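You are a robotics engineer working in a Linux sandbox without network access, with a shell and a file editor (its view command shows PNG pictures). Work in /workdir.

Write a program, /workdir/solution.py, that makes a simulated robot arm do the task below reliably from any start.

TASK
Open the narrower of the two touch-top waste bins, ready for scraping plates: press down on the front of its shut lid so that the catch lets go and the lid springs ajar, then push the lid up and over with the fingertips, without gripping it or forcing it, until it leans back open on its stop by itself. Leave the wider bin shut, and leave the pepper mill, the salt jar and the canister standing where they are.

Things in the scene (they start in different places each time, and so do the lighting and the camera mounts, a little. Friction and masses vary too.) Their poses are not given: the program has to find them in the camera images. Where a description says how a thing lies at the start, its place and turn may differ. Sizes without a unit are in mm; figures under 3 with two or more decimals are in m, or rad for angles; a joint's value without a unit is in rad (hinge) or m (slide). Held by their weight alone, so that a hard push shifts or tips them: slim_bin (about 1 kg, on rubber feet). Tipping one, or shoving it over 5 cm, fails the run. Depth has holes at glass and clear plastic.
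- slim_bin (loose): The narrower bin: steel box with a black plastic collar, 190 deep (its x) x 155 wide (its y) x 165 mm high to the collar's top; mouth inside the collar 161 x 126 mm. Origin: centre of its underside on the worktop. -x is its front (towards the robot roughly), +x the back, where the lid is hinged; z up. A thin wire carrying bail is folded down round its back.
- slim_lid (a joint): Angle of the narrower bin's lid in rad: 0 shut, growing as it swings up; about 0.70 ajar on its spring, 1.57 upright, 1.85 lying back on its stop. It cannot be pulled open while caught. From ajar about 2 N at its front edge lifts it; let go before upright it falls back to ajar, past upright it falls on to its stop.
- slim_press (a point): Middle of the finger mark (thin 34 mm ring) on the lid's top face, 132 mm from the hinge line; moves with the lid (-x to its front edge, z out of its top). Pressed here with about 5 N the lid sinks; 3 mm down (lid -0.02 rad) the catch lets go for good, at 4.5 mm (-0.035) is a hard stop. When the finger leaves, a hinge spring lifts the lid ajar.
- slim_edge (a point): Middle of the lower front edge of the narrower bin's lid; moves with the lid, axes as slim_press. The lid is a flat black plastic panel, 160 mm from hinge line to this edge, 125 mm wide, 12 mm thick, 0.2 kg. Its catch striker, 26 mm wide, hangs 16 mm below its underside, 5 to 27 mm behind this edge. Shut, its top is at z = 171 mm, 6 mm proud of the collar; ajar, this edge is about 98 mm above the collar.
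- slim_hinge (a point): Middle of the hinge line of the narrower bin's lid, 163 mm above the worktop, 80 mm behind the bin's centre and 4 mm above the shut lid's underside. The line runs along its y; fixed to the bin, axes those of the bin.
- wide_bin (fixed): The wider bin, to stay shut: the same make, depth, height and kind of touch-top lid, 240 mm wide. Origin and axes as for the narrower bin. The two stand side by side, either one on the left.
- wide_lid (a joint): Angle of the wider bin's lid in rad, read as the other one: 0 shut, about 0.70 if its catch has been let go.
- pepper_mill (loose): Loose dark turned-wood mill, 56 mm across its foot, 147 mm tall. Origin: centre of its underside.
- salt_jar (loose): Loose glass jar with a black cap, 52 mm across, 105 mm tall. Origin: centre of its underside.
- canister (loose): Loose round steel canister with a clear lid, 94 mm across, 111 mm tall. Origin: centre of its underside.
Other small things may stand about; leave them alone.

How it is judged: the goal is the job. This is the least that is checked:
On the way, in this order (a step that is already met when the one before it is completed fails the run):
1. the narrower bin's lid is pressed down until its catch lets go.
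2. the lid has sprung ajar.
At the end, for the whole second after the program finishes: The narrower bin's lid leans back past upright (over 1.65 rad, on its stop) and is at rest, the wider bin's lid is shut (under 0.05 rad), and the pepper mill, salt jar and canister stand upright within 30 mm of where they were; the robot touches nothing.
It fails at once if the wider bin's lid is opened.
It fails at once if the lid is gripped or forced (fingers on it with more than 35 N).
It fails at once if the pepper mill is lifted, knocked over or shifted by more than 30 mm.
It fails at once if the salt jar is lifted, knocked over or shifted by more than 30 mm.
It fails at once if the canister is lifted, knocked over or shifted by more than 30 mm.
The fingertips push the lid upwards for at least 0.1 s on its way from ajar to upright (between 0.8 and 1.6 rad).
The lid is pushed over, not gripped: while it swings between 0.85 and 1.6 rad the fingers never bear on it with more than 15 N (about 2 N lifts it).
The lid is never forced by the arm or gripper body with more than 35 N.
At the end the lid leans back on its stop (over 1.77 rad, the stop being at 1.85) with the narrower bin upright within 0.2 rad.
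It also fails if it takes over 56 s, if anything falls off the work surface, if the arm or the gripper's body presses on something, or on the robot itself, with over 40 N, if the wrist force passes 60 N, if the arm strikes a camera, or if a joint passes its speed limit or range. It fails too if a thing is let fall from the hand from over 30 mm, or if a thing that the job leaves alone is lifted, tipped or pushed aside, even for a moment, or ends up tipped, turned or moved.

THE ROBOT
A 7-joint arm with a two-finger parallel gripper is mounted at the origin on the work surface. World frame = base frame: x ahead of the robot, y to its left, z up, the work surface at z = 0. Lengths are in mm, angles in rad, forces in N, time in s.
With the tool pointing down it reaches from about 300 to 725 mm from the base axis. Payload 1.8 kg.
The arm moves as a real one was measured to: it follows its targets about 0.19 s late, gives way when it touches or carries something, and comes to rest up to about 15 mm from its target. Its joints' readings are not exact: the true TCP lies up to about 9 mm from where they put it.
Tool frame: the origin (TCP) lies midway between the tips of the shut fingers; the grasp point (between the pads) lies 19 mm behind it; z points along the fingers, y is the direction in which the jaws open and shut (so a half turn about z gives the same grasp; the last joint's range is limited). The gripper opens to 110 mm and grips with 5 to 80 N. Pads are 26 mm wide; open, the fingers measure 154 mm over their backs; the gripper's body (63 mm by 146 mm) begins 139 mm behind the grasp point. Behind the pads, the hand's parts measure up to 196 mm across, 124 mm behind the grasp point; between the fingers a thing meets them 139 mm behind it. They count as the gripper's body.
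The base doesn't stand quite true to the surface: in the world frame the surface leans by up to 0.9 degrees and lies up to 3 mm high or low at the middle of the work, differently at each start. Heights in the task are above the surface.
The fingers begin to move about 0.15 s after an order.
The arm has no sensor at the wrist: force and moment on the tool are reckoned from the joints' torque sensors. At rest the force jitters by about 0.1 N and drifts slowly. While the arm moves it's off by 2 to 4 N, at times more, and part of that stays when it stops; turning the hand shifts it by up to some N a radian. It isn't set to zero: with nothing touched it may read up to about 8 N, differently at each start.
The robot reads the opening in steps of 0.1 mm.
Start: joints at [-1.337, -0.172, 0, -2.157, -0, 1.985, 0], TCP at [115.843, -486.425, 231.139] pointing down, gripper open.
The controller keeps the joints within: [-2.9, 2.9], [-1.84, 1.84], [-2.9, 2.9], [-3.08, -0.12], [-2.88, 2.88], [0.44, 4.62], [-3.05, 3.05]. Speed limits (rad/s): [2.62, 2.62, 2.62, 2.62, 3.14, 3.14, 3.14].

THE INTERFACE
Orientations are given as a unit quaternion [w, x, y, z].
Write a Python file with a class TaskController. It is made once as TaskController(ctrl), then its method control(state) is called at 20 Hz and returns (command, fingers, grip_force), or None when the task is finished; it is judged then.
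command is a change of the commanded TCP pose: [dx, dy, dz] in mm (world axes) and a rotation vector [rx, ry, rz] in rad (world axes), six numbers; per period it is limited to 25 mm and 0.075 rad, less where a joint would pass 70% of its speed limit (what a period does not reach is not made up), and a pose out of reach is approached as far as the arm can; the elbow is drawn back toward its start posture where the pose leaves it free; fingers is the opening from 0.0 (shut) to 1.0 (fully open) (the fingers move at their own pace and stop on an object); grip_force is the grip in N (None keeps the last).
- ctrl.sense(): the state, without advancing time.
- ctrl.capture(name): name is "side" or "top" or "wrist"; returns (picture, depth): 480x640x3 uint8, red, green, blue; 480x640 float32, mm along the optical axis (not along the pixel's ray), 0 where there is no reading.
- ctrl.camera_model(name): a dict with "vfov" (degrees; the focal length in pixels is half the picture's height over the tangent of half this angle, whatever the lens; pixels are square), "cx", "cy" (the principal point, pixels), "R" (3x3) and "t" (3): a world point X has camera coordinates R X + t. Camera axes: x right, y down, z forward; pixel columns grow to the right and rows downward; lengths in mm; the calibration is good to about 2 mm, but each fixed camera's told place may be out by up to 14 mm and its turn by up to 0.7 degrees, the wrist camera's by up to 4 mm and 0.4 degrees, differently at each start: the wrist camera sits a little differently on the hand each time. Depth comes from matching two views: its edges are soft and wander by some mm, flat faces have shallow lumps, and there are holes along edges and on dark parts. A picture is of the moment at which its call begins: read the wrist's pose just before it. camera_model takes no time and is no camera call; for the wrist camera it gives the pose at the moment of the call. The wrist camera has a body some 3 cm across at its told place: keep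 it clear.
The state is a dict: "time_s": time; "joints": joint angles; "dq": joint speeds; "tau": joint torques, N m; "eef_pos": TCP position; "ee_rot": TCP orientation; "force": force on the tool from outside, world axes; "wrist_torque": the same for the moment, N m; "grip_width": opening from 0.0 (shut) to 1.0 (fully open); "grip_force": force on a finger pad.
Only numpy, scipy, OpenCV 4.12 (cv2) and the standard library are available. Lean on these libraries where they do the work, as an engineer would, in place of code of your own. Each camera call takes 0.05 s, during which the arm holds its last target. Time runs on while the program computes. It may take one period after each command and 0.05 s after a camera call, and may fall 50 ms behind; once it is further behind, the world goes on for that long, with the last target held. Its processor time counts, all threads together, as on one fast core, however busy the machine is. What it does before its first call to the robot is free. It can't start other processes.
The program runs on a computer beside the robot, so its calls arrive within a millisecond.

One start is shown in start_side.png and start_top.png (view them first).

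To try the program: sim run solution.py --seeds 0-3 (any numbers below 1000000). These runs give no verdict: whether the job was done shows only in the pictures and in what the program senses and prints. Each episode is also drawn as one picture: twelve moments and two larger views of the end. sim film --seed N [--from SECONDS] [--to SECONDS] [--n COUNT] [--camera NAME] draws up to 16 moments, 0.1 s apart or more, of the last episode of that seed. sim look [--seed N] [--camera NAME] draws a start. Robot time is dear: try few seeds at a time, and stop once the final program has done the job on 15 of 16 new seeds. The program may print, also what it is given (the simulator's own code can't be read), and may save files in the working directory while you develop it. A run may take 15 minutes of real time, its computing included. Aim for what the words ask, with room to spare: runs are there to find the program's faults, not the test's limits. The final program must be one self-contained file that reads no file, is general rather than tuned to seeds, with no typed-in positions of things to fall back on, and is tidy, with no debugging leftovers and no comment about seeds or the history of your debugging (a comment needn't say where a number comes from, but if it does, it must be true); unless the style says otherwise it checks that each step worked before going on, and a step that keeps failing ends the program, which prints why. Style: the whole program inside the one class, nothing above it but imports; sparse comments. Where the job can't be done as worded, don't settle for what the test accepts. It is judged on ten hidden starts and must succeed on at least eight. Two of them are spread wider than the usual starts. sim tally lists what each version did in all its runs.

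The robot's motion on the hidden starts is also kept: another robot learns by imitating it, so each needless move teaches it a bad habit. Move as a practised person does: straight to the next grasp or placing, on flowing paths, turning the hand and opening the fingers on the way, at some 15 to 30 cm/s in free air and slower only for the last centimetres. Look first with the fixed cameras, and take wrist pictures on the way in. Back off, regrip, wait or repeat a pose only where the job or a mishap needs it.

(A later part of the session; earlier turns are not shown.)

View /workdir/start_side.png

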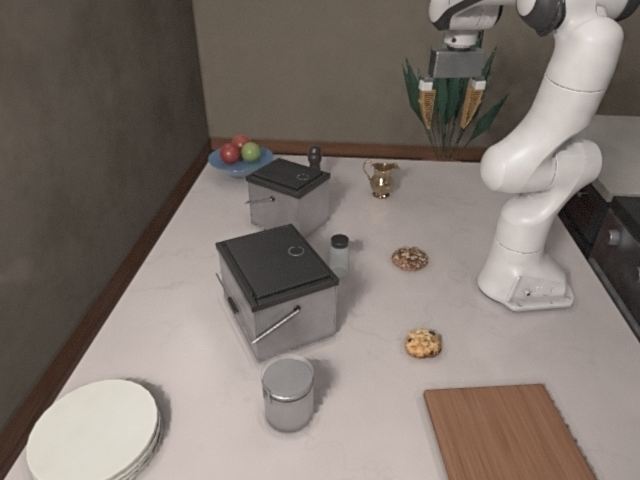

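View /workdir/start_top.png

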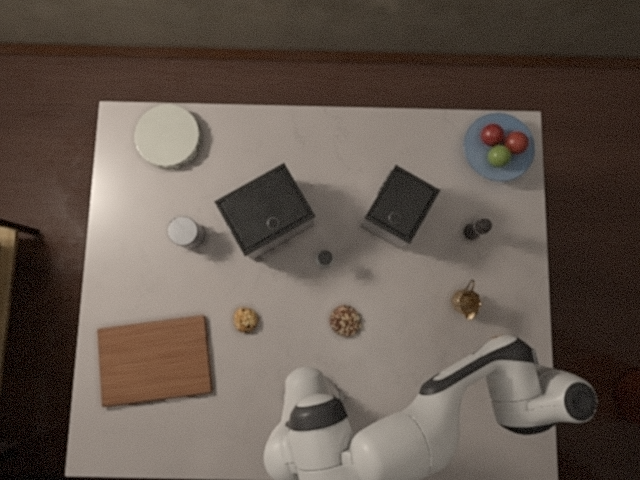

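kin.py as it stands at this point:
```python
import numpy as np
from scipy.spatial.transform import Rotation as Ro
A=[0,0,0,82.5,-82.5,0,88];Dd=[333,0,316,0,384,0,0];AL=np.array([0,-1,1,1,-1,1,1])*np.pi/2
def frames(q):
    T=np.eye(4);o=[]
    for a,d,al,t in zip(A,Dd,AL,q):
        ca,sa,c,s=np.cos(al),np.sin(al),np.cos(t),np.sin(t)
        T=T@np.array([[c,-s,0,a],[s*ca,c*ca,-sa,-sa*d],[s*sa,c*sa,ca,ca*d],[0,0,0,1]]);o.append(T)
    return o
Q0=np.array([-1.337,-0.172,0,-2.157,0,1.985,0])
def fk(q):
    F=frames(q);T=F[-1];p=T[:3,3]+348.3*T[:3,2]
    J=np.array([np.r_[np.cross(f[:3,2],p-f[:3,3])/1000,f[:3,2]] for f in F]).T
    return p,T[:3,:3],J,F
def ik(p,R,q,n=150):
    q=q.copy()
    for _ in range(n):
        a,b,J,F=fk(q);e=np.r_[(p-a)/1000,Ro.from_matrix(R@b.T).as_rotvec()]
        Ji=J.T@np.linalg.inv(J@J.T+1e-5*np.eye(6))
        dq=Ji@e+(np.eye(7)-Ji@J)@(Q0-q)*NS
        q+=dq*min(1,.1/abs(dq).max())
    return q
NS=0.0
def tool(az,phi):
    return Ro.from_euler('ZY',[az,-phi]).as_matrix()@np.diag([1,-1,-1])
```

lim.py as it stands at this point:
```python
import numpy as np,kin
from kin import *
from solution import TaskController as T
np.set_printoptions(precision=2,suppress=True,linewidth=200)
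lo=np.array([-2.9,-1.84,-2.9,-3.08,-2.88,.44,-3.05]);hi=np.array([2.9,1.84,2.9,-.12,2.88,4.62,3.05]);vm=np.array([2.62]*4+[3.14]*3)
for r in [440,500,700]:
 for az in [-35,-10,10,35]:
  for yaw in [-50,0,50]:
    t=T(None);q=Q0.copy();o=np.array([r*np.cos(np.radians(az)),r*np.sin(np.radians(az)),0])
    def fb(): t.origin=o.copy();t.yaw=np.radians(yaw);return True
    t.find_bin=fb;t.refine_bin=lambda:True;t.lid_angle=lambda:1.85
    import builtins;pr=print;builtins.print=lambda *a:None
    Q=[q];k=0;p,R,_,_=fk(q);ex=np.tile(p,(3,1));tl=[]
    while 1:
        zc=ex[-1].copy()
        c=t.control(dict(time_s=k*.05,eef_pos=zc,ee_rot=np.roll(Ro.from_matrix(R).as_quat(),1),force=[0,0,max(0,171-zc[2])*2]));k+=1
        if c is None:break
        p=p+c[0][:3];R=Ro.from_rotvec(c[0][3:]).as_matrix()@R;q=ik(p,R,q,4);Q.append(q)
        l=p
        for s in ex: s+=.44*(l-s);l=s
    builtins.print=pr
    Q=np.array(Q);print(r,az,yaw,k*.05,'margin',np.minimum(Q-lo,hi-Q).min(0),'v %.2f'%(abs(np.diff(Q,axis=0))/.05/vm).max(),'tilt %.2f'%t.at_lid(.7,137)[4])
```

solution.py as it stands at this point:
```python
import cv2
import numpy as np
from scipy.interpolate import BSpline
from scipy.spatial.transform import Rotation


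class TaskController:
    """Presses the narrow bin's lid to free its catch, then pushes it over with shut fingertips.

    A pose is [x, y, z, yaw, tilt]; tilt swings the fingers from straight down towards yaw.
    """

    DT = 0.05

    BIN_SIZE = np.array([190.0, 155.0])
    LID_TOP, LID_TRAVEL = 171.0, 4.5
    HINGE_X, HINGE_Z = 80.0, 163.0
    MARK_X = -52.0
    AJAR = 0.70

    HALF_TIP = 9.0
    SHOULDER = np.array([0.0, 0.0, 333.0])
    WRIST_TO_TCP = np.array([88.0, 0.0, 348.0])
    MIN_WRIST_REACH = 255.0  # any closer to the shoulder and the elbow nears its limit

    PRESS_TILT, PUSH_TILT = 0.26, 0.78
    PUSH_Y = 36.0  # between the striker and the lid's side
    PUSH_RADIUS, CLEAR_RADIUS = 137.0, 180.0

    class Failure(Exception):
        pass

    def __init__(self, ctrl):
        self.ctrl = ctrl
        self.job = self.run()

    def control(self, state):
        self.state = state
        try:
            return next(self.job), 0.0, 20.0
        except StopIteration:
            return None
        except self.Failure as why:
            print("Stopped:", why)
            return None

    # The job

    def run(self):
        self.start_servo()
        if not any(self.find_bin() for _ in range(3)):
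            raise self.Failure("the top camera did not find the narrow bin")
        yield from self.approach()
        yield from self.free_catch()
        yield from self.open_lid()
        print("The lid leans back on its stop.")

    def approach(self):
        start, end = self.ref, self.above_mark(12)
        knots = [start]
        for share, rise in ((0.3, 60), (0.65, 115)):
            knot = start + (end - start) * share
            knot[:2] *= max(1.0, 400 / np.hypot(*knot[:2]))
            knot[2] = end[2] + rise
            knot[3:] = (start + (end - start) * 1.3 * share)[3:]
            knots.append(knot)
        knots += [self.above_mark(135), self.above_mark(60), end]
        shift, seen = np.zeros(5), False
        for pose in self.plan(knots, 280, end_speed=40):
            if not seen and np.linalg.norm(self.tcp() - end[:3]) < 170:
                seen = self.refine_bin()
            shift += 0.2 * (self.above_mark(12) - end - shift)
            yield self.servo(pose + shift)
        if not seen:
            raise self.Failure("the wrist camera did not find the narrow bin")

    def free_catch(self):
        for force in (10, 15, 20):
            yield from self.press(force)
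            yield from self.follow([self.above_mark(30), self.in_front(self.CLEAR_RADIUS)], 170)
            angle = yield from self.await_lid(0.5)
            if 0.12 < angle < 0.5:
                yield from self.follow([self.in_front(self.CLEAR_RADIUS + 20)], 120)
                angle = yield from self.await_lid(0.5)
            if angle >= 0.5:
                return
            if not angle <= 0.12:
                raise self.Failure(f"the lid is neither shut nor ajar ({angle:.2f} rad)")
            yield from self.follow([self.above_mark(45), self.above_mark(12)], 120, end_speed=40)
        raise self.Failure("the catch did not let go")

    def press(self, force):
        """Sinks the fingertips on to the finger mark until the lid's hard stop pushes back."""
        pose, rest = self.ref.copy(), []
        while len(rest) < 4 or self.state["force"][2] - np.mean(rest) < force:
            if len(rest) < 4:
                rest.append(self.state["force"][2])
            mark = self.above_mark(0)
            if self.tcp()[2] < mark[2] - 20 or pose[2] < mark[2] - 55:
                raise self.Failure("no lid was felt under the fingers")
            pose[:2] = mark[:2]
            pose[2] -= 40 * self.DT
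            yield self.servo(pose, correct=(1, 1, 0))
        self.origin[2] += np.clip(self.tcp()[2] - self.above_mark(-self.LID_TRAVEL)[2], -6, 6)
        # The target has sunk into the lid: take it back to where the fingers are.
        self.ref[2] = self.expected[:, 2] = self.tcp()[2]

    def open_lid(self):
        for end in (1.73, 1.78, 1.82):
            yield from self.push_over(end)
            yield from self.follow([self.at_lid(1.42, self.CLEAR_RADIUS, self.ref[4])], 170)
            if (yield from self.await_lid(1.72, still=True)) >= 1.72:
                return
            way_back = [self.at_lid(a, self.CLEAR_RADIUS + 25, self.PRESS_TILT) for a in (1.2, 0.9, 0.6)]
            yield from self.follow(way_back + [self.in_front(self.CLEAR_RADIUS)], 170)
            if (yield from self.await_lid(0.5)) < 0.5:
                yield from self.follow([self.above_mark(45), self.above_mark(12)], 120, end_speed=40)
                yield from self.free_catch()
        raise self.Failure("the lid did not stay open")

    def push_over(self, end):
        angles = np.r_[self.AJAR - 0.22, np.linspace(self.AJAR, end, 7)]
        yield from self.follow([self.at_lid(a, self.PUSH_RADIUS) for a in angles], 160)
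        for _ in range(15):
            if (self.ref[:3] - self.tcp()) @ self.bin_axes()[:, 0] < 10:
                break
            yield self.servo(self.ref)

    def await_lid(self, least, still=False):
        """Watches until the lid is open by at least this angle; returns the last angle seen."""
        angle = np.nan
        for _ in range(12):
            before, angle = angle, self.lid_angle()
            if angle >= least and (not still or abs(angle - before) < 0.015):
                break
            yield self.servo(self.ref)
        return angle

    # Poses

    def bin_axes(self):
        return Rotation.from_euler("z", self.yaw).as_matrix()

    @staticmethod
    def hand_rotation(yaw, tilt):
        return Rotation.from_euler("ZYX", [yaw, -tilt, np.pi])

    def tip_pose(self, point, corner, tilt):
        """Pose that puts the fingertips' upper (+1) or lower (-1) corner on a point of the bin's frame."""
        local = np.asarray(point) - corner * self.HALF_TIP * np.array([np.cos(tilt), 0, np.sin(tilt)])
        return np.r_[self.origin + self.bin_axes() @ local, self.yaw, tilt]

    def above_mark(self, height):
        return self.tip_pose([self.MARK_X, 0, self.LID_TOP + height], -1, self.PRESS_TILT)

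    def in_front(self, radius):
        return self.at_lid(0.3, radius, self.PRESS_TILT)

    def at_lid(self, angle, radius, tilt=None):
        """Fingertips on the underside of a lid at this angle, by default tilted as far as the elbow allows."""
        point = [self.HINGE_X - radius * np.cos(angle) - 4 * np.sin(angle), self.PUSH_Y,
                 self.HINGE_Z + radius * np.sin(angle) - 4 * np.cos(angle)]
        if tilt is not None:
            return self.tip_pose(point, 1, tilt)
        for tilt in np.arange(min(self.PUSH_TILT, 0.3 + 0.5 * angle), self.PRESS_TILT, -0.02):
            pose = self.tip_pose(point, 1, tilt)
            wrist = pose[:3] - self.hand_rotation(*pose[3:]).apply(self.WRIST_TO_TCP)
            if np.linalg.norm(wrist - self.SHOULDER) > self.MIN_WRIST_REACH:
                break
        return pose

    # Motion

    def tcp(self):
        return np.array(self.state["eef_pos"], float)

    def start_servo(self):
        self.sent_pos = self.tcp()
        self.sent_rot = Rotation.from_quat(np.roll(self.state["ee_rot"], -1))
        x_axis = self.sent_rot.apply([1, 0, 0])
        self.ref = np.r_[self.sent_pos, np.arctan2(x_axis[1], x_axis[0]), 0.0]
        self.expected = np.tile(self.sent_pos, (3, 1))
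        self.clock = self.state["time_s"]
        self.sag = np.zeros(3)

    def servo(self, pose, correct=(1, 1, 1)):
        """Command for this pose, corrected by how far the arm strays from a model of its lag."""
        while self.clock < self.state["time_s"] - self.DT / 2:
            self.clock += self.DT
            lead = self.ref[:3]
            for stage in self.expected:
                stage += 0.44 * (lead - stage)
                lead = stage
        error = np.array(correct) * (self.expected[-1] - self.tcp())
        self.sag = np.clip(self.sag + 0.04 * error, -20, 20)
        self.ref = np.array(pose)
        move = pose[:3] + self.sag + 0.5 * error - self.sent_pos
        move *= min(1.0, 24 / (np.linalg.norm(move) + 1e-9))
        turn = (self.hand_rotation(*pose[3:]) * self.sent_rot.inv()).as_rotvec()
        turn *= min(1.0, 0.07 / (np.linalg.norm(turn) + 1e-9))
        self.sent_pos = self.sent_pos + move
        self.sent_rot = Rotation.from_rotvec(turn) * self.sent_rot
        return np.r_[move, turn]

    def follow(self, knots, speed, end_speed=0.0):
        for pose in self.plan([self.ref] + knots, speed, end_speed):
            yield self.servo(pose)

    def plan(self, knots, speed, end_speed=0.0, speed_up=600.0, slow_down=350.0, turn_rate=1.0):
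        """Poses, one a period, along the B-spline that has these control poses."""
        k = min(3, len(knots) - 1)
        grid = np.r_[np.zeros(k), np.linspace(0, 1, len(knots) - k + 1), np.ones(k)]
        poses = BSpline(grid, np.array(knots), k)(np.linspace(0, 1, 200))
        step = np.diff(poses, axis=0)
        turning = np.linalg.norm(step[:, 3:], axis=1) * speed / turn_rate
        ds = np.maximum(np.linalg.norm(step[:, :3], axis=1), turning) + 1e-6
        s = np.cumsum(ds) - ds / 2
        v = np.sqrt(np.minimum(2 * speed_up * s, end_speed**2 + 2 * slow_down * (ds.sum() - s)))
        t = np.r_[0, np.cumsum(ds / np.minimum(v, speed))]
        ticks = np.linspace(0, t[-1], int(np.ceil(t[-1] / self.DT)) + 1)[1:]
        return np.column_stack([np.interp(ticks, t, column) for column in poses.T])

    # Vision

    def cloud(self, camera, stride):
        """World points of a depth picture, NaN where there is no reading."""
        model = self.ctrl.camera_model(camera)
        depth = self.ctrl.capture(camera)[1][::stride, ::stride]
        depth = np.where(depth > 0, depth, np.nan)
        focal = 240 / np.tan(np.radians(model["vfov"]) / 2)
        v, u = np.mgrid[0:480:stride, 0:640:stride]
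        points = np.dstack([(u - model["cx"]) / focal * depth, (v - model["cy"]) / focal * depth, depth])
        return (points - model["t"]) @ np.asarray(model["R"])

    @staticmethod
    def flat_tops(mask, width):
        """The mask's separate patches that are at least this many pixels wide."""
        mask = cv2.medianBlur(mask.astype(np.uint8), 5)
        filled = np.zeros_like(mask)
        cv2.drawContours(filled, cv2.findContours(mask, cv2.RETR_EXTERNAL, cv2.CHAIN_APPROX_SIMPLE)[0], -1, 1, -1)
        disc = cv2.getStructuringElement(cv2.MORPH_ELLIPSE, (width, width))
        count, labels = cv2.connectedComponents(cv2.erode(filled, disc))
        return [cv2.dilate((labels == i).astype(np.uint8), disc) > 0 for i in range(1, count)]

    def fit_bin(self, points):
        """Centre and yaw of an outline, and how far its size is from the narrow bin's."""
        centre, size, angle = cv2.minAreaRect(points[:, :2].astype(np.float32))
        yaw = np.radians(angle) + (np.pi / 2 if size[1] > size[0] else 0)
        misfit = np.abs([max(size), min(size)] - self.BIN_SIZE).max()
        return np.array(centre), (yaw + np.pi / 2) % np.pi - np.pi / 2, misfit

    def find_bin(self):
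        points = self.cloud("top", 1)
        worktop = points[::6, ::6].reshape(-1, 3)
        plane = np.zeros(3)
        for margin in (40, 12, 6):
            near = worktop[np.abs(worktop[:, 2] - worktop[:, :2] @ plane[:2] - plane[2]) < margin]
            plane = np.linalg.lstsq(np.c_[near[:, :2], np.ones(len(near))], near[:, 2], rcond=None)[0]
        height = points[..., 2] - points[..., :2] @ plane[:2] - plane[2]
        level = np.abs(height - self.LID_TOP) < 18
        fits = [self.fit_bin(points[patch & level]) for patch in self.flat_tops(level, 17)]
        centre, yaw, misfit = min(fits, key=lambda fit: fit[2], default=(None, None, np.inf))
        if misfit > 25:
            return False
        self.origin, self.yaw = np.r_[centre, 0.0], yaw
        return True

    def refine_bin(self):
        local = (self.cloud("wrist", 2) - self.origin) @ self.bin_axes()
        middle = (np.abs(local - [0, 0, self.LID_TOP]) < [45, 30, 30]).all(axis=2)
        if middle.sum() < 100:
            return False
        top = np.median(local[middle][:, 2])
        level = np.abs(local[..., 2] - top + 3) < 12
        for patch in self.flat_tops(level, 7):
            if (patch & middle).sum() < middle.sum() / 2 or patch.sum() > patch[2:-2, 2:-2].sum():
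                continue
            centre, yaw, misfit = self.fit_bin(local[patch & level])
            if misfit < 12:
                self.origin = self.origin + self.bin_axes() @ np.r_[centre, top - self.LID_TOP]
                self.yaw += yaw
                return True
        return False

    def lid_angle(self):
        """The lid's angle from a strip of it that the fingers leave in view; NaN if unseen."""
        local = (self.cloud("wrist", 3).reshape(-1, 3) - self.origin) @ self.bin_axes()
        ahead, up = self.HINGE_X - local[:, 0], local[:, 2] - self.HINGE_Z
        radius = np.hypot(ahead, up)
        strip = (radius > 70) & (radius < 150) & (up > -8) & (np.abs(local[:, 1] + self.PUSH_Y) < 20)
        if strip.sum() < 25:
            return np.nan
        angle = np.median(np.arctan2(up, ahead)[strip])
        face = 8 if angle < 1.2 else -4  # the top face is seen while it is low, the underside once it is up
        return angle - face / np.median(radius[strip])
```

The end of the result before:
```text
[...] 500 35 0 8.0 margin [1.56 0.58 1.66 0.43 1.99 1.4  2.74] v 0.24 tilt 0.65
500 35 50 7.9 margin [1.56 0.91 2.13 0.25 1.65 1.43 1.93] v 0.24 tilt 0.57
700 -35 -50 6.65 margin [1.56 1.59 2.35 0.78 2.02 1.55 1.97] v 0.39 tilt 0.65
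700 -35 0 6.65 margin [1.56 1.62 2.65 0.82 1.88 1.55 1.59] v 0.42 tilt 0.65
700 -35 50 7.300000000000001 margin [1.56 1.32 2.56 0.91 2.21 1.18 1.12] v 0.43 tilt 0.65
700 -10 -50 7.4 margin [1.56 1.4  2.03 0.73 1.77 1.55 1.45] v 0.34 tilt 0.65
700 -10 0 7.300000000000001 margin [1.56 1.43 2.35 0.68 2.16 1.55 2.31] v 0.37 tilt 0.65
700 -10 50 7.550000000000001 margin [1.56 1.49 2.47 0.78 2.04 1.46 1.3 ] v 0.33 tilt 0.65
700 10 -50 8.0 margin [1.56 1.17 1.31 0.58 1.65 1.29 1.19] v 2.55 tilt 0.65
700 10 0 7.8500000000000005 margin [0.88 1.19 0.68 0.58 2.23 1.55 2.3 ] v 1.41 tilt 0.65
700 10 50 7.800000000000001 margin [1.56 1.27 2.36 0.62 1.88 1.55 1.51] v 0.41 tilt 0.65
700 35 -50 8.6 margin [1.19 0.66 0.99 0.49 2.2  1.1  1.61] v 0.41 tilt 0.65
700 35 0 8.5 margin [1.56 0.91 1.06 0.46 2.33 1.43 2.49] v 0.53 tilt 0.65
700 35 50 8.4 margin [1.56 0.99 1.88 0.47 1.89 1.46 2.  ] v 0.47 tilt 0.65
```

```bash
cd /workdir; sed -i 's/if misfit > 25:/if misfit > 30:/' solution.py
cat > ns.py <<'E'
import pickle,glob
from kin import *
np.set_printoptions(precision=2,suppress=True,linewidth=200)
L=pickle.load(open('log/110_15333.pkl','rb'))['log']
def step(p,R,q,g,w):
    q=ik(p,R,q,3);J=fk(q)[2];return q+g*(np.eye(7)-np.linalg.pinv(J)@J)@((Q0-q)*w)
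if __name__=='__main__':
  print(np.array([l['st']['joints'][2] for l in L[::20]]))
  for w in [np.ones(7),np.eye(7)[2]]:
    for g in [0,.02,.05,.1]:
        q=Q0.copy();o=[]
        for l in L:
            q=step(l['st']['eef_pos'],Ro.from_quat(np.roll(l['st']['ee_rot'],-1)).as_matrix(),q,g,w);o.append(q[2])
        print(w[0],g,np.array(o[::20]))
E
python3 ns.py; cat solution.py devtail.py > dev.py; rm -rf log_old; cp -r log log_old; sim run dev.py --seeds 2-3
```

```text
[0.   0.18 0.35 0.54 0.58 0.45 0.38 0.3  0.44 0.42]
1.0 0 [0.   0.2  0.46 0.75 1.02 1.03 0.99 0.95 1.07 1.23]
1.0 0.02 [0.   0.2  0.46 0.74 0.99 0.98 0.94 0.9  1.02 1.18]
1.0 0.05 [0.   0.2  0.45 0.74 0.96 0.95 0.92 0.89 1.   1.17]
1.0 0.1 [0.   0.2  0.45 0.73 0.94 0.93 0.91 0.89 0.99 1.16]
0.0 0 [0.   0.2  0.46 0.75 1.02 1.03 0.99 0.95 1.07 1.23]
0.0 0.02 [0.   0.19 0.41 0.66 0.82 0.73 0.67 0.58 0.71 0.78]
0.0 0.05 [0.   0.17 0.34 0.53 0.53 0.36 0.3  0.2  0.29 0.18]
0.0 0.1 [0.   0.15 0.26 0.38 0.26 0.11 0.11 0.05 0.13 0.03]
seed 2: stopped at 0.05 s: the program stopped with an error, or used up its computing time (0.05 s)
  peaks (forces smoothed over 0.04 s; joint_speed as a share of its limit): {'wrist_N': 0.04, 'joint_speed': 0.0}
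  printed:
    Traceback (most recent call last):
      File "/workdir/dev.py", line 312, in control
        s.log.append(dict(st=st,ref=s.ref.copy(),sent=s.sent_pos.copy(),off=s.offset.copy(),ph=name))
                                                                            ^^^^^^^^
    AttributeError: 'TaskController' object has no attribute 'offset'
seed 3: stopped at 0.05 s: the program stopped with an error, or used up its computing time (0.05 s)
  peaks (forces smoothed over 0.04 s; joint_speed as a share of its limit): {'wrist_N': 0.04, 'joint_speed': 0.0}
  printed:
    Traceback (most recent call last):
      File "/workdir/dev.py", line 312, in control
        s.log.append(dict(st=st,ref=s.ref.copy(),sent=s.sent_pos.copy(),off=s.offset.copy(),ph=name))
                                                                            ^^^^^^^^
    AttributeError: 'TaskController' object has no attribute 'offset'
2 run
```

```bash
cd /workdir; sed -i 's/s.offset/s.sag/' devtail.py; sed -i 's/q=ik(p,R,q,4)/q=step(p,R,q,.04,np.eye(7)[2])/; s/^from kin import \*/from kin import *\nfrom ns import step/; s/\[440,500,700\]/[440,700]/' lim.py; python3 lim.py; cat solution.py devtail.py > dev.py; sim run dev.py --seeds 2-3
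```

```text
440 -35 -50 6.300000000000001 margin [1.56 0.87 2.51 0.14 2.67 1.55 2.52] v 0.28 tilt 0.53
440 -35 0 6.5 margin [1.56 0.81 2.7  0.09 2.13 1.51 1.87] v 0.25 tilt 0.65
440 -35 50 7.25 margin [1.56 1.41 2.7  0.63 2.14 1.14 0.85] v 0.29 tilt 0.65
440 -10 -50 6.9 margin [1.56 0.99 2.21 0.29 2.4  1.5  1.84] v 0.27 tilt 0.65
440 -10 0 6.800000000000001 margin [1.56 0.78 2.6  0.16 2.42 1.51 2.5 ] v 0.27 tilt 0.43
440 -10 50 7.3500000000000005 margin [1.56 1.17 2.68 0.38 2.01 1.41 1.22] v 0.24 tilt 0.65
440 10 -50 7.4 margin [1.56 0.96 2.03 0.45 2.27 1.43 1.45] v 0.25 tilt 0.65
440 10 0 7.300000000000001 margin [1.56 0.83 2.36 0.17 2.41 1.49 2.71] v 0.26 tilt 0.49
440 10 50 7.5 margin [1.56 0.89 2.65 0.15 1.99 1.43 1.63] v 0.23 tilt 0.65
440 35 -50 7.95 margin [1.56 0.86 1.54 0.45 2.33 1.28 1.52] v 0.25 tilt 0.65
440 35 0 7.8500000000000005 margin [1.56 0.79 2.03 0.23 2.26 1.41 2.21] v 0.26 tilt 0.65
440 35 50 7.8500000000000005 margin [1.56 0.76 2.39 0.17 2.11 1.41 2.19] v 0.26 tilt 0.43
700 -35 -50 6.65 margin [1.56 1.59 2.59 0.78 2.   1.55 1.95] v 0.41 tilt 0.65
700 -35 0 6.65 margin [1.56 1.62 2.73 0.82 1.9  1.55 1.6 ] v 0.41 tilt 0.65
700 -35 50 7.300000000000001 margin [1.56 1.33 2.76 0.91 2.13 1.14 1.08] v 0.43 tilt 0.65
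700 -10 -50 7.4 margin [1.56 1.41 2.36 0.73 1.93 1.55 1.5 ] v 0.36 tilt 0.65
700 -10 0 7.300000000000001 margin [1.56 1.43 2.55 0.66 2.3  1.55 2.41] v 0.38 tilt 0.65
700 -10 50 7.550000000000001 margin [1.56 1.49 2.68 0.78 2.   1.46 1.28] v 0.33 tilt 0.65
700 10 -50 8.0 margin [1.56 1.19 2.08 0.58 1.99 1.43 1.3 ] v 0.38 tilt 0.65
700 10 0 7.8500000000000005 margin [1.56 1.2  2.34 0.57 2.12 1.55 2.14] v 0.38 tilt 0.65
700 10 50 7.800000000000001 margin [1.56 1.28 2.58 0.62 1.9  1.55 1.52] v 0.40 tilt 0.65
700 35 -50 8.6 margin [0.88 0.03 1.06 0.48 1.15 0.64 1.64] v 0.86 tilt 0.65
700 35 0 8.5 margin [1.56 0.94 1.81 0.45 1.9  1.46 1.55] v 0.58 tilt 0.65
700 35 50 8.4 margin [1.56 1.   2.31 0.47 2.07 1.48 2.12] v 0.37 tilt 0.65
seed 2: ran (9.55 s)
  peaks (forces smoothed over 0.04 s; joint_speed as a share of its limit): {'wrist_N': 13.3, 'joint_speed': 0.28}
  printed:
    The lid leans back on its stop.
    log/-4_15575.pkl
seed 3: ran (8.5 s)
  peaks (forces smoothed over 0.04 s; joint_speed as a share of its limit): {'wrist_N': 14.87, 'joint_speed': 0.26}
  printed:
    The lid leans back on its stop.
    log/111_15583.pkl
seed 2 drawn, picture: /workdir/pics/film_11_2.png
seed 3 drawn, picture: /workdir/pics/film_11_3.png
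2 run
```

```bash
cd /workdir; cat > tip.py <<'E'
import pickle,sys,numpy as np
from scipy.spatial.transform import Rotation as Ro
np.set_printoptions(precision=1,suppress=True,linewidth=200)
D=pickle.load(open(sys.argv[1],'rb'));B=Ro.from_euler('z',D['yaw']).as_matrix();o=D['origin'];print(o,D['yaw'],[round(p[1]['time_s'],2) for p in D['pics']])
for l in D['log']:
    s=l['st']
    if s['time_s']<float(sys.argv[2]): continue
    R=Ro.from_quat(np.roll(s['ee_rot'],-1)).as_matrix();c=(s['eef_pos']+9*R[:,0]-o)@B
    print('%.2f %-6s'%(s['time_s'],l['ph'][:6]),(l['ref'][:3]-o)@B,(s['eef_pos']-o)@B,'r %.0f a %.2f'%(np.hypot(80-c[0],c[2]-163),np.arctan2(c[2]-163,80-c[0])+.03),'F',s['force']@B,'t %.2f'%np.arccos(-R[2,2]))
E
python3 tip.py log/-4_15575.pkl 1.8; sim film --seed 3 --from 3.2 --to 7.7 --n 16 --camera wrist
```

View /workdir/pics/film_11_3.png

```text
[539.6 161.2   3.7] -0.1451109524165506 [0.0, 2.8, 5.45, 5.55, 8.1, 8.2]
1.80 approa [-136.3 -298.   279.5] [-156.7 -360.   271.7] r 254 a 0.48 F [-0.7 -1.8 -3.6] t 0.16
1.85 approa [-131.5 -285.1  281.4] [-151.9 -347.1  273.5] r 250 a 0.49 F [-0.3 -0.7 -4.2] t 0.17
1.90 approa [-126.8 -272.1  283.2] [-147.6 -333.9  274.8] r 247 a 0.51 F [-0.5  0.2 -3. ] t 0.18
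1.95 approa [-122.1 -259.2  285. ] [-143.8 -320.7  275.6] r 244 a 0.52 F [-0.4  0.2 -4.8] t 0.18
2.00 approa [-117.5 -246.2  286.8] [-140.5 -307.4  276.3] r 241 a 0.53 F [-0.4  0.2 -3.8] t 0.18
2.05 approa [-112.9 -233.2  288.4] [-137.3 -294.3  277. ] r 239 a 0.54 F [-0.4 -2.2 -4.4] t 0.19
2.10 approa [-108.3 -220.2  289.9] [-134.1 -281.3  278.3] r 237 a 0.55 F [-0.8 -0.6 -4.6] t 0.19
2.15 approa [-103.8 -207.1  291.3] [-130.8 -268.6  280.2] r 235 a 0.56 F [-0.8 -0.7 -3.6] t 0.19
2.20 approa [ -99.3 -194.   292.6] [-127.5 -256.   282.7] r 233 a 0.58 F [-1.6 -0.9 -3.8] t 0.20
2.25 approa [ -94.8 -180.9  293.7] [-124.  -243.5  285.5] r 232 a 0.60 F [-2.5  0.2 -3.5] t 0.20
2.30 approa [ -90.4 -167.8  294.7] [-120.4 -230.9  288.4] r 230 a 0.62 F [-1.7 -0.7 -2.9] t 0.21
2.35 approa [ -86.  -154.7  295.5] [-116.1 -218.4  291.1] r 228 a 0.64 F [-0.6 -0.6 -3.6] t 0.21
2.40 approa [ -81.6 -141.5  296.1] [-111.3 -205.7  293.4] r 226 a 0.66 F [ 0.2 -0.2 -2.5] t 0.22
2.45 approa [ -77.3 -128.3  296.5] [-106.2 -193.1  295.1] r 222 a 0.68 F [-0.9  0.2 -4.3] t 0.23
2.50 approa [ -73.  -115.1  296.6] [-101.  -180.2  296.2] r 219 a 0.70 F [-0.7 -0.6 -4.3] t 0.23
2.55 approa [ -68.8 -101.9  296.4] [ -95.9 -167.   296.7] r 215 a 0.71 F [-1.5 -0.  -4. ] t 0.24
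2.60 approa [-64.6 -88.7 295.7] [ -91.  -153.5  296.7] r 212 a 0.73 F [-0.4 -1.2 -2.4] t 0.24
2.65 approa [-60.4 -75.5 294.6] [ -86.3 -139.7  296.4] r 208 a 0.74 F [-0.6  0.  -3.3] t 0.24
2.70 approa [-56.3 -62.3 292.8] [ -81.9 -125.7  296. ] r 204 a 0.75 F [ 0.1 -0.9 -2.2] t 0.25
2.75 approa [-52.2 -49.3 290.2] [ -77.7 -111.5  295.4] r 201 a 0.76 F [-0.1  1.6 -3.2] t 0.25
2.80 approa [-50.2 -38.5 287.3] [-73.7 -97.3 294.8] r 197 a 0.78 F [-0.7 -0.1 -3.5] t 0.25
2.90 approa [-47.9 -27.9 282.6] [-65.8 -70.9 293.1] r 191 a 0.80 F [-0.4  1.8 -4.1] t 0.25
2.95 approa [-45.8 -18.3 275.7] [-62.8 -59.6 291.7] r 187 a 0.80 F [-0.6  1.1 -4.2] t 0.25
3.00 approa [-44.1 -10.8 267. ] [-60.1 -50.2 289.9] r 184 a 0.81 F [-0.7 -0.2 -2.2] t 0.25
3.05 approa [-43.   -5.6 257.3] [-57.2 -41.8 287.7] r 181 a 0.81 F [-1.3 -0.9 -2.6] t 0.25
3.10 approa [-42.4  -2.5 247.3] [-54.  -33.9 284.6] r 176 a 0.81 F [-0.1 -0.4 -2.3] t 0.26
3.15 approa [-42.2  -0.7 237.6] [-50.9 -26.3 280. ] r 171 a 0.80 F [ 0.6  0.3 -1.3] t 0.26
3.20 approa [-42.2   0.2 228.5] [-48.1 -18.9 273.7] r 164 a 0.79 F [-0.9 -0.  -2.2] t 0.26
3.25 approa [-42.3   0.6 220.3] [-45.8 -11.9 266.2] r 158 a 0.76 F [ 0.2  0.4 -1.9] t 0.26
3.30 approa [-42.4   0.8 212.8] [-44.   -5.9 257.5] r 151 a 0.73 F [-0.3  1.  -1.2] t 0.26
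3.35 approa [-42.5   0.7 206.1] [-42.8  -1.3 247.7] r 144 a 0.68 F [ 1.2  1.4 -2.4] t 0.26
3.40 approa [-42.7   0.6 200.3] [-42.4   1.6 237.4] r 137 a 0.62 F [ 0.9  2.  -3.2] t 0.26
3.45 approa [-42.8   0.5 195.4] [-42.3   3.  227. ] r 132 a 0.56 F [-0.6  1.8 -3.6] t 0.25
3.50 approa [-42.9   0.4 191.3] [-42.7   3.4 217.3] r 127 a 0.49 F [ 0.1 -0.7 -3.1] t 0.25
3.55 approa [-43.    0.4 188. ] [-43.3   3.  208.7] r 124 a 0.43 F [-0.4  0.9 -3.3] t 0.25
3.60 approa [-43.    0.3 185.5] [-43.9   2.3 201.6] r 122 a 0.37 F [ 0.6  0.4 -2.5] t 0.24
3.65 press  [-43.3  -0.  183.5] [-44.4   1.5 196.1] r 121 a 0.33 F [-0.7  0.6 -3.9] t 0.24
3.70 press  [-43.3  -0.  181.5] [-44.7   0.9 192.2] r 120 a 0.29 F [-0.5  0.5 -3.5] t 0.24
3.75 press  [-43.3  -0.  179.5] [-44.7   0.6 189.5] r 119 a 0.27 F [-1.8  0.5 -2.6] t 0.24
3.80 press  [-43.3  -0.  177.5] [-44.3   0.6 187.5] r 119 a 0.26 F [-1.   0.7 -1.5] t 0.24
3.85 press  [-43.3  -0.  175.5] [-43.9   0.8 185.6] r 118 a 0.24 F [-1.   1.2 -1.3] t 0.24
3.90 press  [-43.3  -0.  173.5] [-43.7   1.1 183.8] r 117 a 0.23 F [-0.6  0.7 -1.7] t 0.24
3.95 press  [-43.3  -0.  171.5] [-43.7   1.5 182. ] r 117 a 0.21 F [-0.9  0.8 -1.7] t 0.24
4.00 press  [-43.3  -0.  169.5] [-43.7   1.7 180.1] r 117 a 0.20 F [-0.   0.8 -2.1] t 0.24
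4.05 press  [-43.3  -0.  167.5] [-43.8   1.8 178.2] r 116 a 0.18 F [ 0.8 -0.1 -2.4] t 0.24
4.10 press  [-43.3  -0.  165.5] [-43.9   1.8 176.3] r 116 a 0.16 F [ 1.   0.3 -2.2] t 0.24
4.15 press  [-43.3  -0.  163.5] [-43.8   1.7 174.5] r 116 a 0.15 F [-0.4 -0.1 -1.4] t 0.24
4.20 press  [-43.3  -0.  161.5] [-43.5   1.9 173.2] r 115 a 0.14 F [-3.6  0.2  3.9] t 0.25
4.25 press  [-43.3  -0.  159.5] [-43.5   1.9 172.8] r 115 a 0.13 F [-3.4  0.4  3.8] t 0.25
4.30 press  [-43.3  -0.  157.5] [-43.5   2.  172.7] r 115 a 0.13 F [-2.9  0.2  4. ] t 0.25
4.35 press  [-43.3  -0.  155.5] [-43.5   2.  172.4] r 115 a 0.13 F [-2.5  0.7  4.1] t 0.25
4.40 press  [-43.3  -0.  153.5] [-43.6   2.  171.8] r 115 a 0.13 F [-1.6  1.2  4.9] t 0.25
4.45 press  [-43.3  -0.  151.5] [-43.6   2.  170.9] r 115 a 0.12 F [-2.3  2.   5.3] t 0.25
4.50 press  [-43.3  -0.  149.5] [-43.6   2.1 169.7] r 115 a 0.11 F [-3.1  2.4  5.2] t 0.25
4.55 follow [-43.3   0.  169.8] [-43.5   2.2 168.8] r 115 a 0.10 F [-6.2  0.9 12.1] t 0.25
4.60 follow [-43.5   0.1 172.3] [-43.5   2.2 168.9] r 115 a 0.10 F [-6.   0.9 11.4] t 0.26
4.65 follow [-44.    0.4 176. ] [-43.5   2.3 169.2] r 115 a 0.10 F [-4.8  0.3  8.4] t 0.26
4.70 follow [-45.4   1.3 181. ] [-43.4   2.6 170. ] r 115 a 0.11 F [-2.4 -0.3  3.3] t 0.26
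4.75 follow [-48.3   3.1 186.6] [-43.    2.5 170.7] r 115 a 0.12 F [-0.9  1.3 -0.6] t 0.26
4.80 follow [-53.    6.  192.3] [-42.8   2.5 171.3] r 115 a 0.12 F [ 0.3  1.1 -2.4] t 0.26
4.85 follow [-58.8   9.5 197. ] [-42.4   2.8 172.1] r 114 a 0.13 F [ 0.4  0.4 -2.9] t 0.26
4.90 follow [-65.1  13.4 200.6] [-42.1   3.5 173.8] r 114 a 0.14 F [ 1.  -0.4 -3.8] t 0.26
4.95 follow [-71.6  17.4 203.4] [-42.8   4.6 176.4] r 115 a 0.17 F [ 1.1 -0.7 -4.4] t 0.26
5.00 follow [-77.6  21.1 205.4] [-44.6   6.3 180.2] r 117 a 0.20 F [ 1.2  0.5 -5.5] t 0.26
5.05 follow [-82.9  24.4 206.8] [-47.7   9.  184.9] r 121 a 0.23 F [ 1.1 -1.1 -4.3] t 0.26
5.10 follow [-87.7  27.3 207.8] [-52.3  12.6 190.2] r 127 a 0.26 F [ 1.6 -1.2 -4.7] t 0.26
5.15 follow [-91.7  29.8 208.6] [-58.   16.9 195.4] r 134 a 0.29 F [ 1.2 -0.8 -3. ] t 0.26
5.20 follow [-95.1  31.9 209.2] [-64.4  21.8 200.5] r 141 a 0.32 F [-0.7 -0.3 -3.2] t 0.26
5.25 follow [-97.8  33.5 209.6] [-71.   26.8 205.1] r 149 a 0.33 F [-0.3  0.2 -3.5] t 0.26
5.30 follow [-99.8  34.8 209.8] [-77.1  31.4 208.9] r 156 a 0.34 F [-1.   1.6 -2.6] t 0.27
5.35 follow [-101.2   35.6  210. ] [-82.5  35.1 211.4] r 162 a 0.35 F [-2.1  0.9 -1.6] t 0.27
5.40 follow [-101.8   36.   210.1] [-86.9  37.6 212.6] r 167 a 0.35 F [-1.1  1.2 -1.9] t 0.27
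5.45 await_ [-101.8   36.   210.1] [-90.7  38.9 212.5] r 170 a 0.34 F [-0.9  1.6 -3.3] t 0.27
5.55 follow [-99.3  36.  210.5] [-96.1  38.4 210. ] r 175 a 0.32 F [-1.   0.7 -3. ] t 0.27
5.65 follow [-96.4  36.  211. ] [-98.4  36.2 207.4] r 176 a 0.30 F [-0.5  1.3 -3.1] t 0.27
5.70 follow [-91.9  36.  211.8] [-98.6  35.2 206.7] r 176 a 0.29 F [-0.   0.7 -2.5] t 0.26
5.75 follow [-86.  36. 213.] [-98.5  34.7 206.6] r 176 a 0.29 F [-0.1  0.1 -2.8] t 0.26
5.80 follow [-78.8  36.  214.7] [-98.3  34.6 206.9] r 176 a 0.30 F [-0.5  0.1 -2.6] t 0.26
5.85 follow [-71.3  36.  216.7] [-96.6  35.1 208. ] r 175 a 0.31 F [-1.1  0.1 -3.2] t 0.27
5.90 follow [-63.9  36.  219.2] [-92.5  36.3 210.1] r 171 a 0.32 F [-3.2  1.8 -3.4] t 0.29
5.95 follow [-56.7  36.  222.2] [-86.1  37.9 212.7] r 166 a 0.35 F [-0.6  0.9 -4. ] t 0.31
6.00 follow [-49.8  36.  225.9] [-78.6  39.7 215.3] r 160 a 0.38 F [-1.   0.9 -3. ] t 0.35
6.05 follow [-43.6  36.  230.6] [-71.2  41.5 217.5] r 154 a 0.42 F [-2.   0.9 -3.1] t 0.38
6.10 follow [-38.3  36.  236.3] [-64.3  43.  219.3] r 149 a 0.45 F [-1.1  1.4 -3.9] t 0.42
6.15 follow [-33.5  36.  242.4] [-58.   43.9 220.9] r 144 a 0.47 F [-0.6  1.2 -3.7] t 0.46
6.20 follow [-28.4  36.  248.3] [-52.6  44.2 222.5] r 140 a 0.50 F [-0.4  0.7 -3.9] t 0.50
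6.25 follow [-23.   36.  253.9] [-48.   43.9 224.6] r 137 a 0.53 F [-0.3  0.6 -5. ] t 0.53
6.30 follow [-17.2  36.  259.1] [-43.8  43.  227.8] r 135 a 0.57 F [-0.2 -0.9 -5.4] t 0.56
6.35 follow [-11.1  36.  263.9] [-39.6  41.8 232.2] r 135 a 0.61 F [-3.1  0.4 -6.1] t 0.59
6.40 follow [ -4.8  36.  268.5] [-35.3  40.6 237.7] r 134 a 0.67 F [-2.4  1.3 -4.7] t 0.62
6.45 follow [  1.8  36.  272.7] [-30.5  39.5 244. ] r 135 a 0.73 F [-4.3  0.8 -5.3] t 0.65
6.50 follow [  8.5  36.  276.6] [-25.3  38.4 250.8] r 136 a 0.79 F [-3.7 -0.1 -5.4] t 0.67
6.55 follow [ 15.5  36.  280.1] [-19.8  37.4 257.2] r 136 a 0.85 F [-2.2  1.7 -4.5] t 0.70
6.60 follow [ 22.6  36.  283.2] [-14.4  36.7 262.7] r 137 a 0.91 F [-3.6  2.4 -5. ] t 0.72
6.65 follow [ 29.9  36.  285.9] [ -9.3  36.  267. ] r 138 a 0.96 F [-3.   3.6 -4.6] t 0.73
6.70 follow [ 37.4  36.  288.1] [ -4.1  34.7 271.1] r 138 a 1.00 F [-2.2  2.  -5.7] t 0.75
6.75 follow [ 45.   36.  289.9] [  1.4  33.2 275.1] r 139 a 1.05 F [-2.   3.  -4.8] t 0.75
6.80 follow [ 52.6  36.  291.3] [  7.5  31.8 279.3] r 139 a 1.11 F [-2.2  1.8 -5.4] t 0.76
6.85 follow [ 60.2  36.  292.2] [ 14.4  31.  283.6] r 140 a 1.16 F [-2.6  2.6 -4.2] t 0.77
6.90 follow [ 66.9  36.  292.7] [ 22.   30.6 287.6] r 141 a 1.23 F [-3.5  2.2 -5.1] t 0.77
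6.95 follow [ 72.9  36.  292.9] [ 30.   30.6 291.1] r 141 a 1.29 F [-3.2  2.8 -3.1] t 0.78
7.00 follow [ 78.   36.  292.9] [ 38.3  30.9 293.7] r 142 a 1.35 F [-2.9  1.2 -2.5] t 0.78
7.05 follow [ 82.3  36.  292.9] [ 46.6  31.4 295.6] r 141 a 1.41 F [-2.8  2.2 -2.8] t 0.78
7.10 follow [ 85.7  36.  292.8] [ 54.6  32.  296.5] r 141 a 1.47 F [-3.2  2.1 -2.5] t 0.78
7.15 follow [ 88.3  36.  292.7] [ 62.1  32.7 296.9] r 141 a 1.52 F [-1.7  3.6 -1.6] t 0.78
7.20 follow [ 90.1  36.  292.6] [ 68.8  33.4 296.7] r 140 a 1.57 F [-4.3  3.2 -2.1] t 0.78
7.25 follow [ 91.4  36.  292.6] [ 74.6  33.9 296. ] r 139 a 1.61 F [-3.   2.1 -1.8] t 0.78
7.30 push_o [ 91.4  36.  292.6] [ 79.5  34.  295. ] r 138 a 1.64 F [-1.5  0.8 -2.6] t 0.78
7.35 follow [ 90.6  36.  293.3] [ 83.3  33.4 293.3] r 137 a 1.67 F [-1.8  2.4 -3.4] t 0.78
7.40 follow [ 88.7  36.  294.9] [ 86.1  32.7 291.4] r 135 a 1.69 F [-1.2  2.1 -3. ] t 0.77
7.45 follow [ 85.7  36.  297.4] [ 87.8  32.4 289.8] r 134 a 1.71 F [-1.3  1.2 -3.9] t 0.77
7.50 follow [ 81.6  36.  300.9] [ 88.8  32.4 288.7] r 133 a 1.72 F [-2.1  1.1 -3.9] t 0.77
7.55 follow [ 76.4  36.  305.3] [ 89.3  32.5 288.8] r 133 a 1.72 F [-2.1  0.3 -3.9] t 0.77
7.60 follow [ 70.3  36.  310.5] [ 89.4  33.3 289.9] r 134 a 1.72 F [-1.5  0.1 -3.8] t 0.77
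7.65 follow [ 64.7  36.  315.3] [ 89.   34.9 291.8] r 136 a 1.71 F [-1.4 -0.3 -5.2] t 0.77
7.70 follow [ 59.6  36.  319.5] [ 87.9  37.2 294.6] r 139 a 1.70 F [ 0.1 -0.5 -6.1] t 0.77
7.75 follow [ 55.3  36.  323.3] [ 85.9  39.7 298.5] r 142 a 1.69 F [ 0.4  0.2 -5.4] t 0.77
7.80 follow [ 51.6  36.  326.4] [ 82.9  41.8 303.4] r 147 a 1.66 F [-0.4  1.2 -5.8] t 0.77
7.85 follow [ 48.5  36.  329. ] [ 79.1  43.5 309.1] r 152 a 1.64 F [-0.4  1.1 -4.4] t 0.77
7.90 follow [ 46.   36.  331.1] [ 74.5  44.5 315.2] r 158 a 1.61 F [-0.5 -0.1 -4.5] t 0.78
7.95 follow [ 44.3  36.  332.6] [ 69.4  44.9 321.1] r 165 a 1.58 F [-0.9  0.  -2.8] t 0.78
8.00 follow [ 43.1  36.  333.6] [ 64.3  44.6 326.6] r 170 a 1.55 F [ 0.2  0.5 -3.3] t 0.78
8.05 follow [ 42.6  36.  334. ] [ 59.4  43.7 331.1] r 175 a 1.52 F [-0.3  2.5 -2.6] t 0.78
8.10 await_ [ 42.6  36.  334. ] [ 55.   42.4 334.5] r 179 a 1.50 F [-1.2  0.6 -2.1] t 0.79
8.20        [ 42.6  36.  334. ] [ 48.9  39.5 337.8] r 183 a 1.46 F [-1.1  1.3 -3.6] t 0.79
picture: /workdir/pics/part_0_3.png
```

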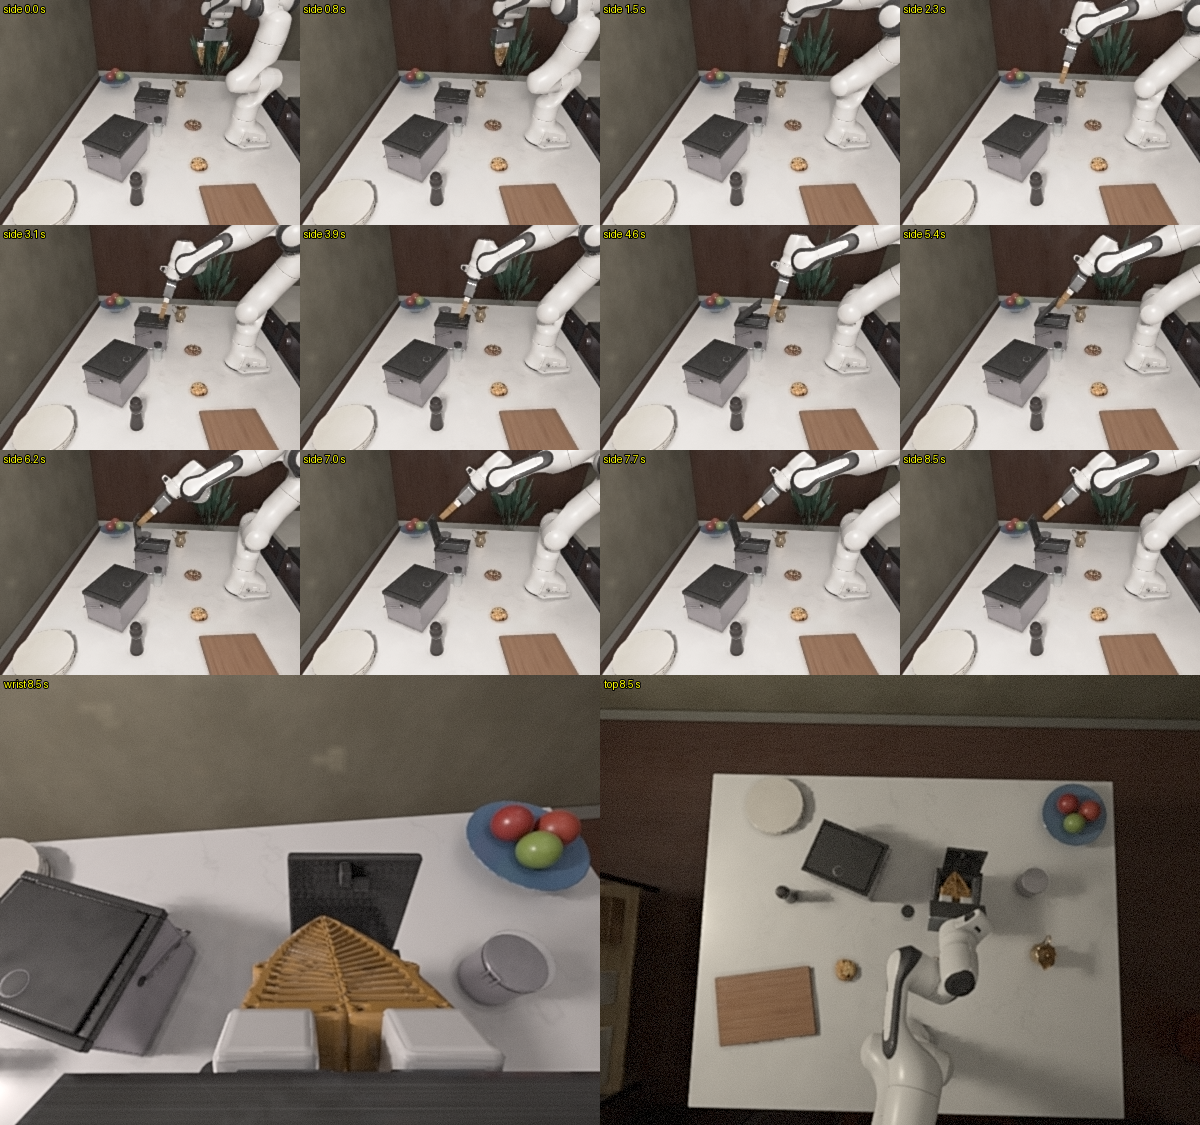

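View /workdir/pics/part_0_3.png

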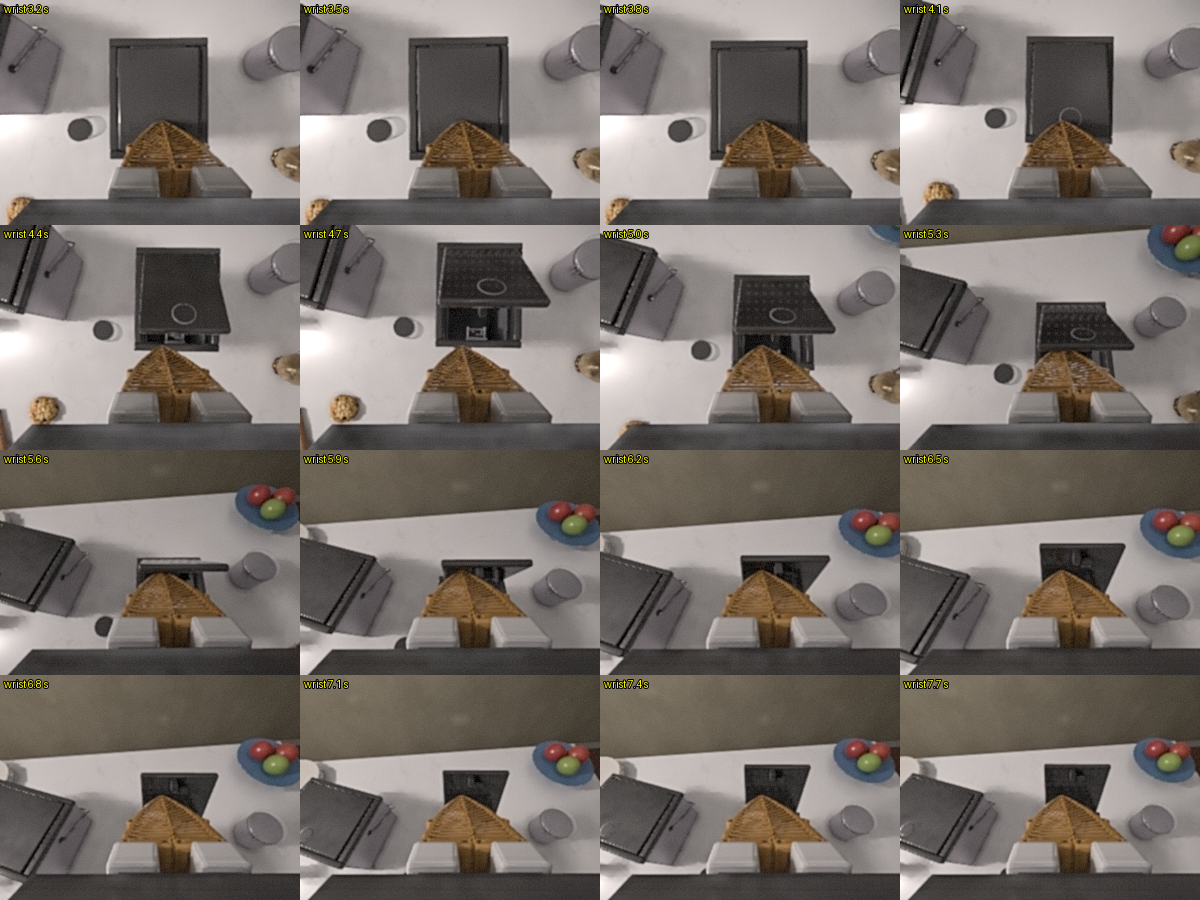

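```bash
cd /workdir; sed -i 's/for force in (10, 15, 20)/for force in (13, 17, 21)/' solution.py
sed -i 's/\[440,700\]/[620,660,700]/; s/\[-35,-10,10,35\]/[20,28,35]/; s/\[-50,0,50\]/[-45,-20]/' lim.py; python3 lim.py
python3 - <<'E'
import pickle
from ns import *
for f in ['log/-4_15575.pkl','log/111_15583.pkl']:
    L=pickle.load(open(f,'rb'))['log'];q=Q0.copy();o=[]
    for l in L:
        q=step(l['st']['eef_pos'],Ro.from_quat(np.roll(l['st']['ee_rot'],-1)).as_matrix(),q,.04,np.eye(7)[2]);o.append(q[2])
    print(np.array(o[::12]),np.array([l['st']['joints'][2] for l in L[::12]]),sep='\n')
E
```

```text
620 20 -45 8.05 margin [1.56 1.01 1.65 0.5  1.98 1.45 1.16] v 0.68 tilt 0.65
620 20 -20 8.0 margin [1.56 1.01 1.95 0.49 1.94 1.5  1.46] v 0.39 tilt 0.65
620 28 -45 8.25 margin [1.42 0.13 1.15 0.49 1.76 1.1  1.7 ] v 1.02 tilt 0.65
620 28 -20 8.200000000000001 margin [1.56 0.96 1.72 0.47 1.94 1.46 1.34] v 0.35 tilt 0.65
620 35 -45 8.450000000000001 margin [1.35 0.01 1.2  0.47 1.61 0.87 1.74] v 0.59 tilt 0.65
620 35 -20 8.35 margin [1.56 0.7  1.22 0.45 2.25 1.43 2.02] v 0.51 tilt 0.65
660 20 -45 8.200000000000001 margin [1.56 1.06 1.8  0.52 1.98 1.43 1.2 ] v 0.60 tilt 0.65
660 20 -20 8.1 margin [1.56 1.05 1.98 0.51 1.91 1.51 1.46] v 0.40 tilt 0.65
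660 28 -45 8.35 margin [ 1.15 -0.01  1.06  0.49  1.47  0.9   1.64] v 1.58 tilt 0.65
660 28 -20 8.3 margin [1.56 0.97 1.73 0.48 1.92 1.47 1.36] v 0.62 tilt 0.65
660 35 -45 8.55 margin [ 1.13 -0.04  1.12  0.47  1.38  0.75  1.73] v 0.73 tilt 0.65
660 35 -20 8.450000000000001 margin [1.56 0.19 1.11 0.46 1.67 1.35 1.98] v 1.28 tilt 0.65
700 20 -45 8.3 margin [1.56 1.1  1.9  0.54 2.   1.36 1.26] v 0.51 tilt 0.65
700 20 -20 8.200000000000001 margin [1.56 1.09 2.04 0.52 1.91 1.53 1.49] v 0.41 tilt 0.65
700 28 -45 8.5 margin [1.56 1.03 1.62 0.51 2.02 1.25 1.21] v 0.94 tilt 0.65
700 28 -20 8.4 margin [1.56 1.01 1.83 0.49 1.93 1.49 1.4 ] v 0.58 tilt 0.65
700 35 -45 8.65 margin [ 0.95 -0.01  1.05  0.48  1.19  0.7   1.69] v 0.93 tilt 0.65
700 35 -20 8.6 margin [1.56 0.94 1.38 0.46 1.94 1.42 1.33] v 1.85 tilt 0.65
[0.   0.05 0.16 0.29 0.45 0.66 0.71 0.61 0.5  0.46 0.47 0.54 0.52 0.4 ]
[0.   0.05 0.16 0.27 0.4  0.57 0.59 0.51 0.42 0.4  0.42 0.54 0.57 0.47]
[ 0.    0.05  0.11  0.21  0.26  0.22  0.18  0.15  0.12  0.05 -0.01 -0.  ]
[ 0.    0.05  0.1   0.18  0.21  0.18  0.14  0.12  0.08  0.   -0.07 -0.07]
```

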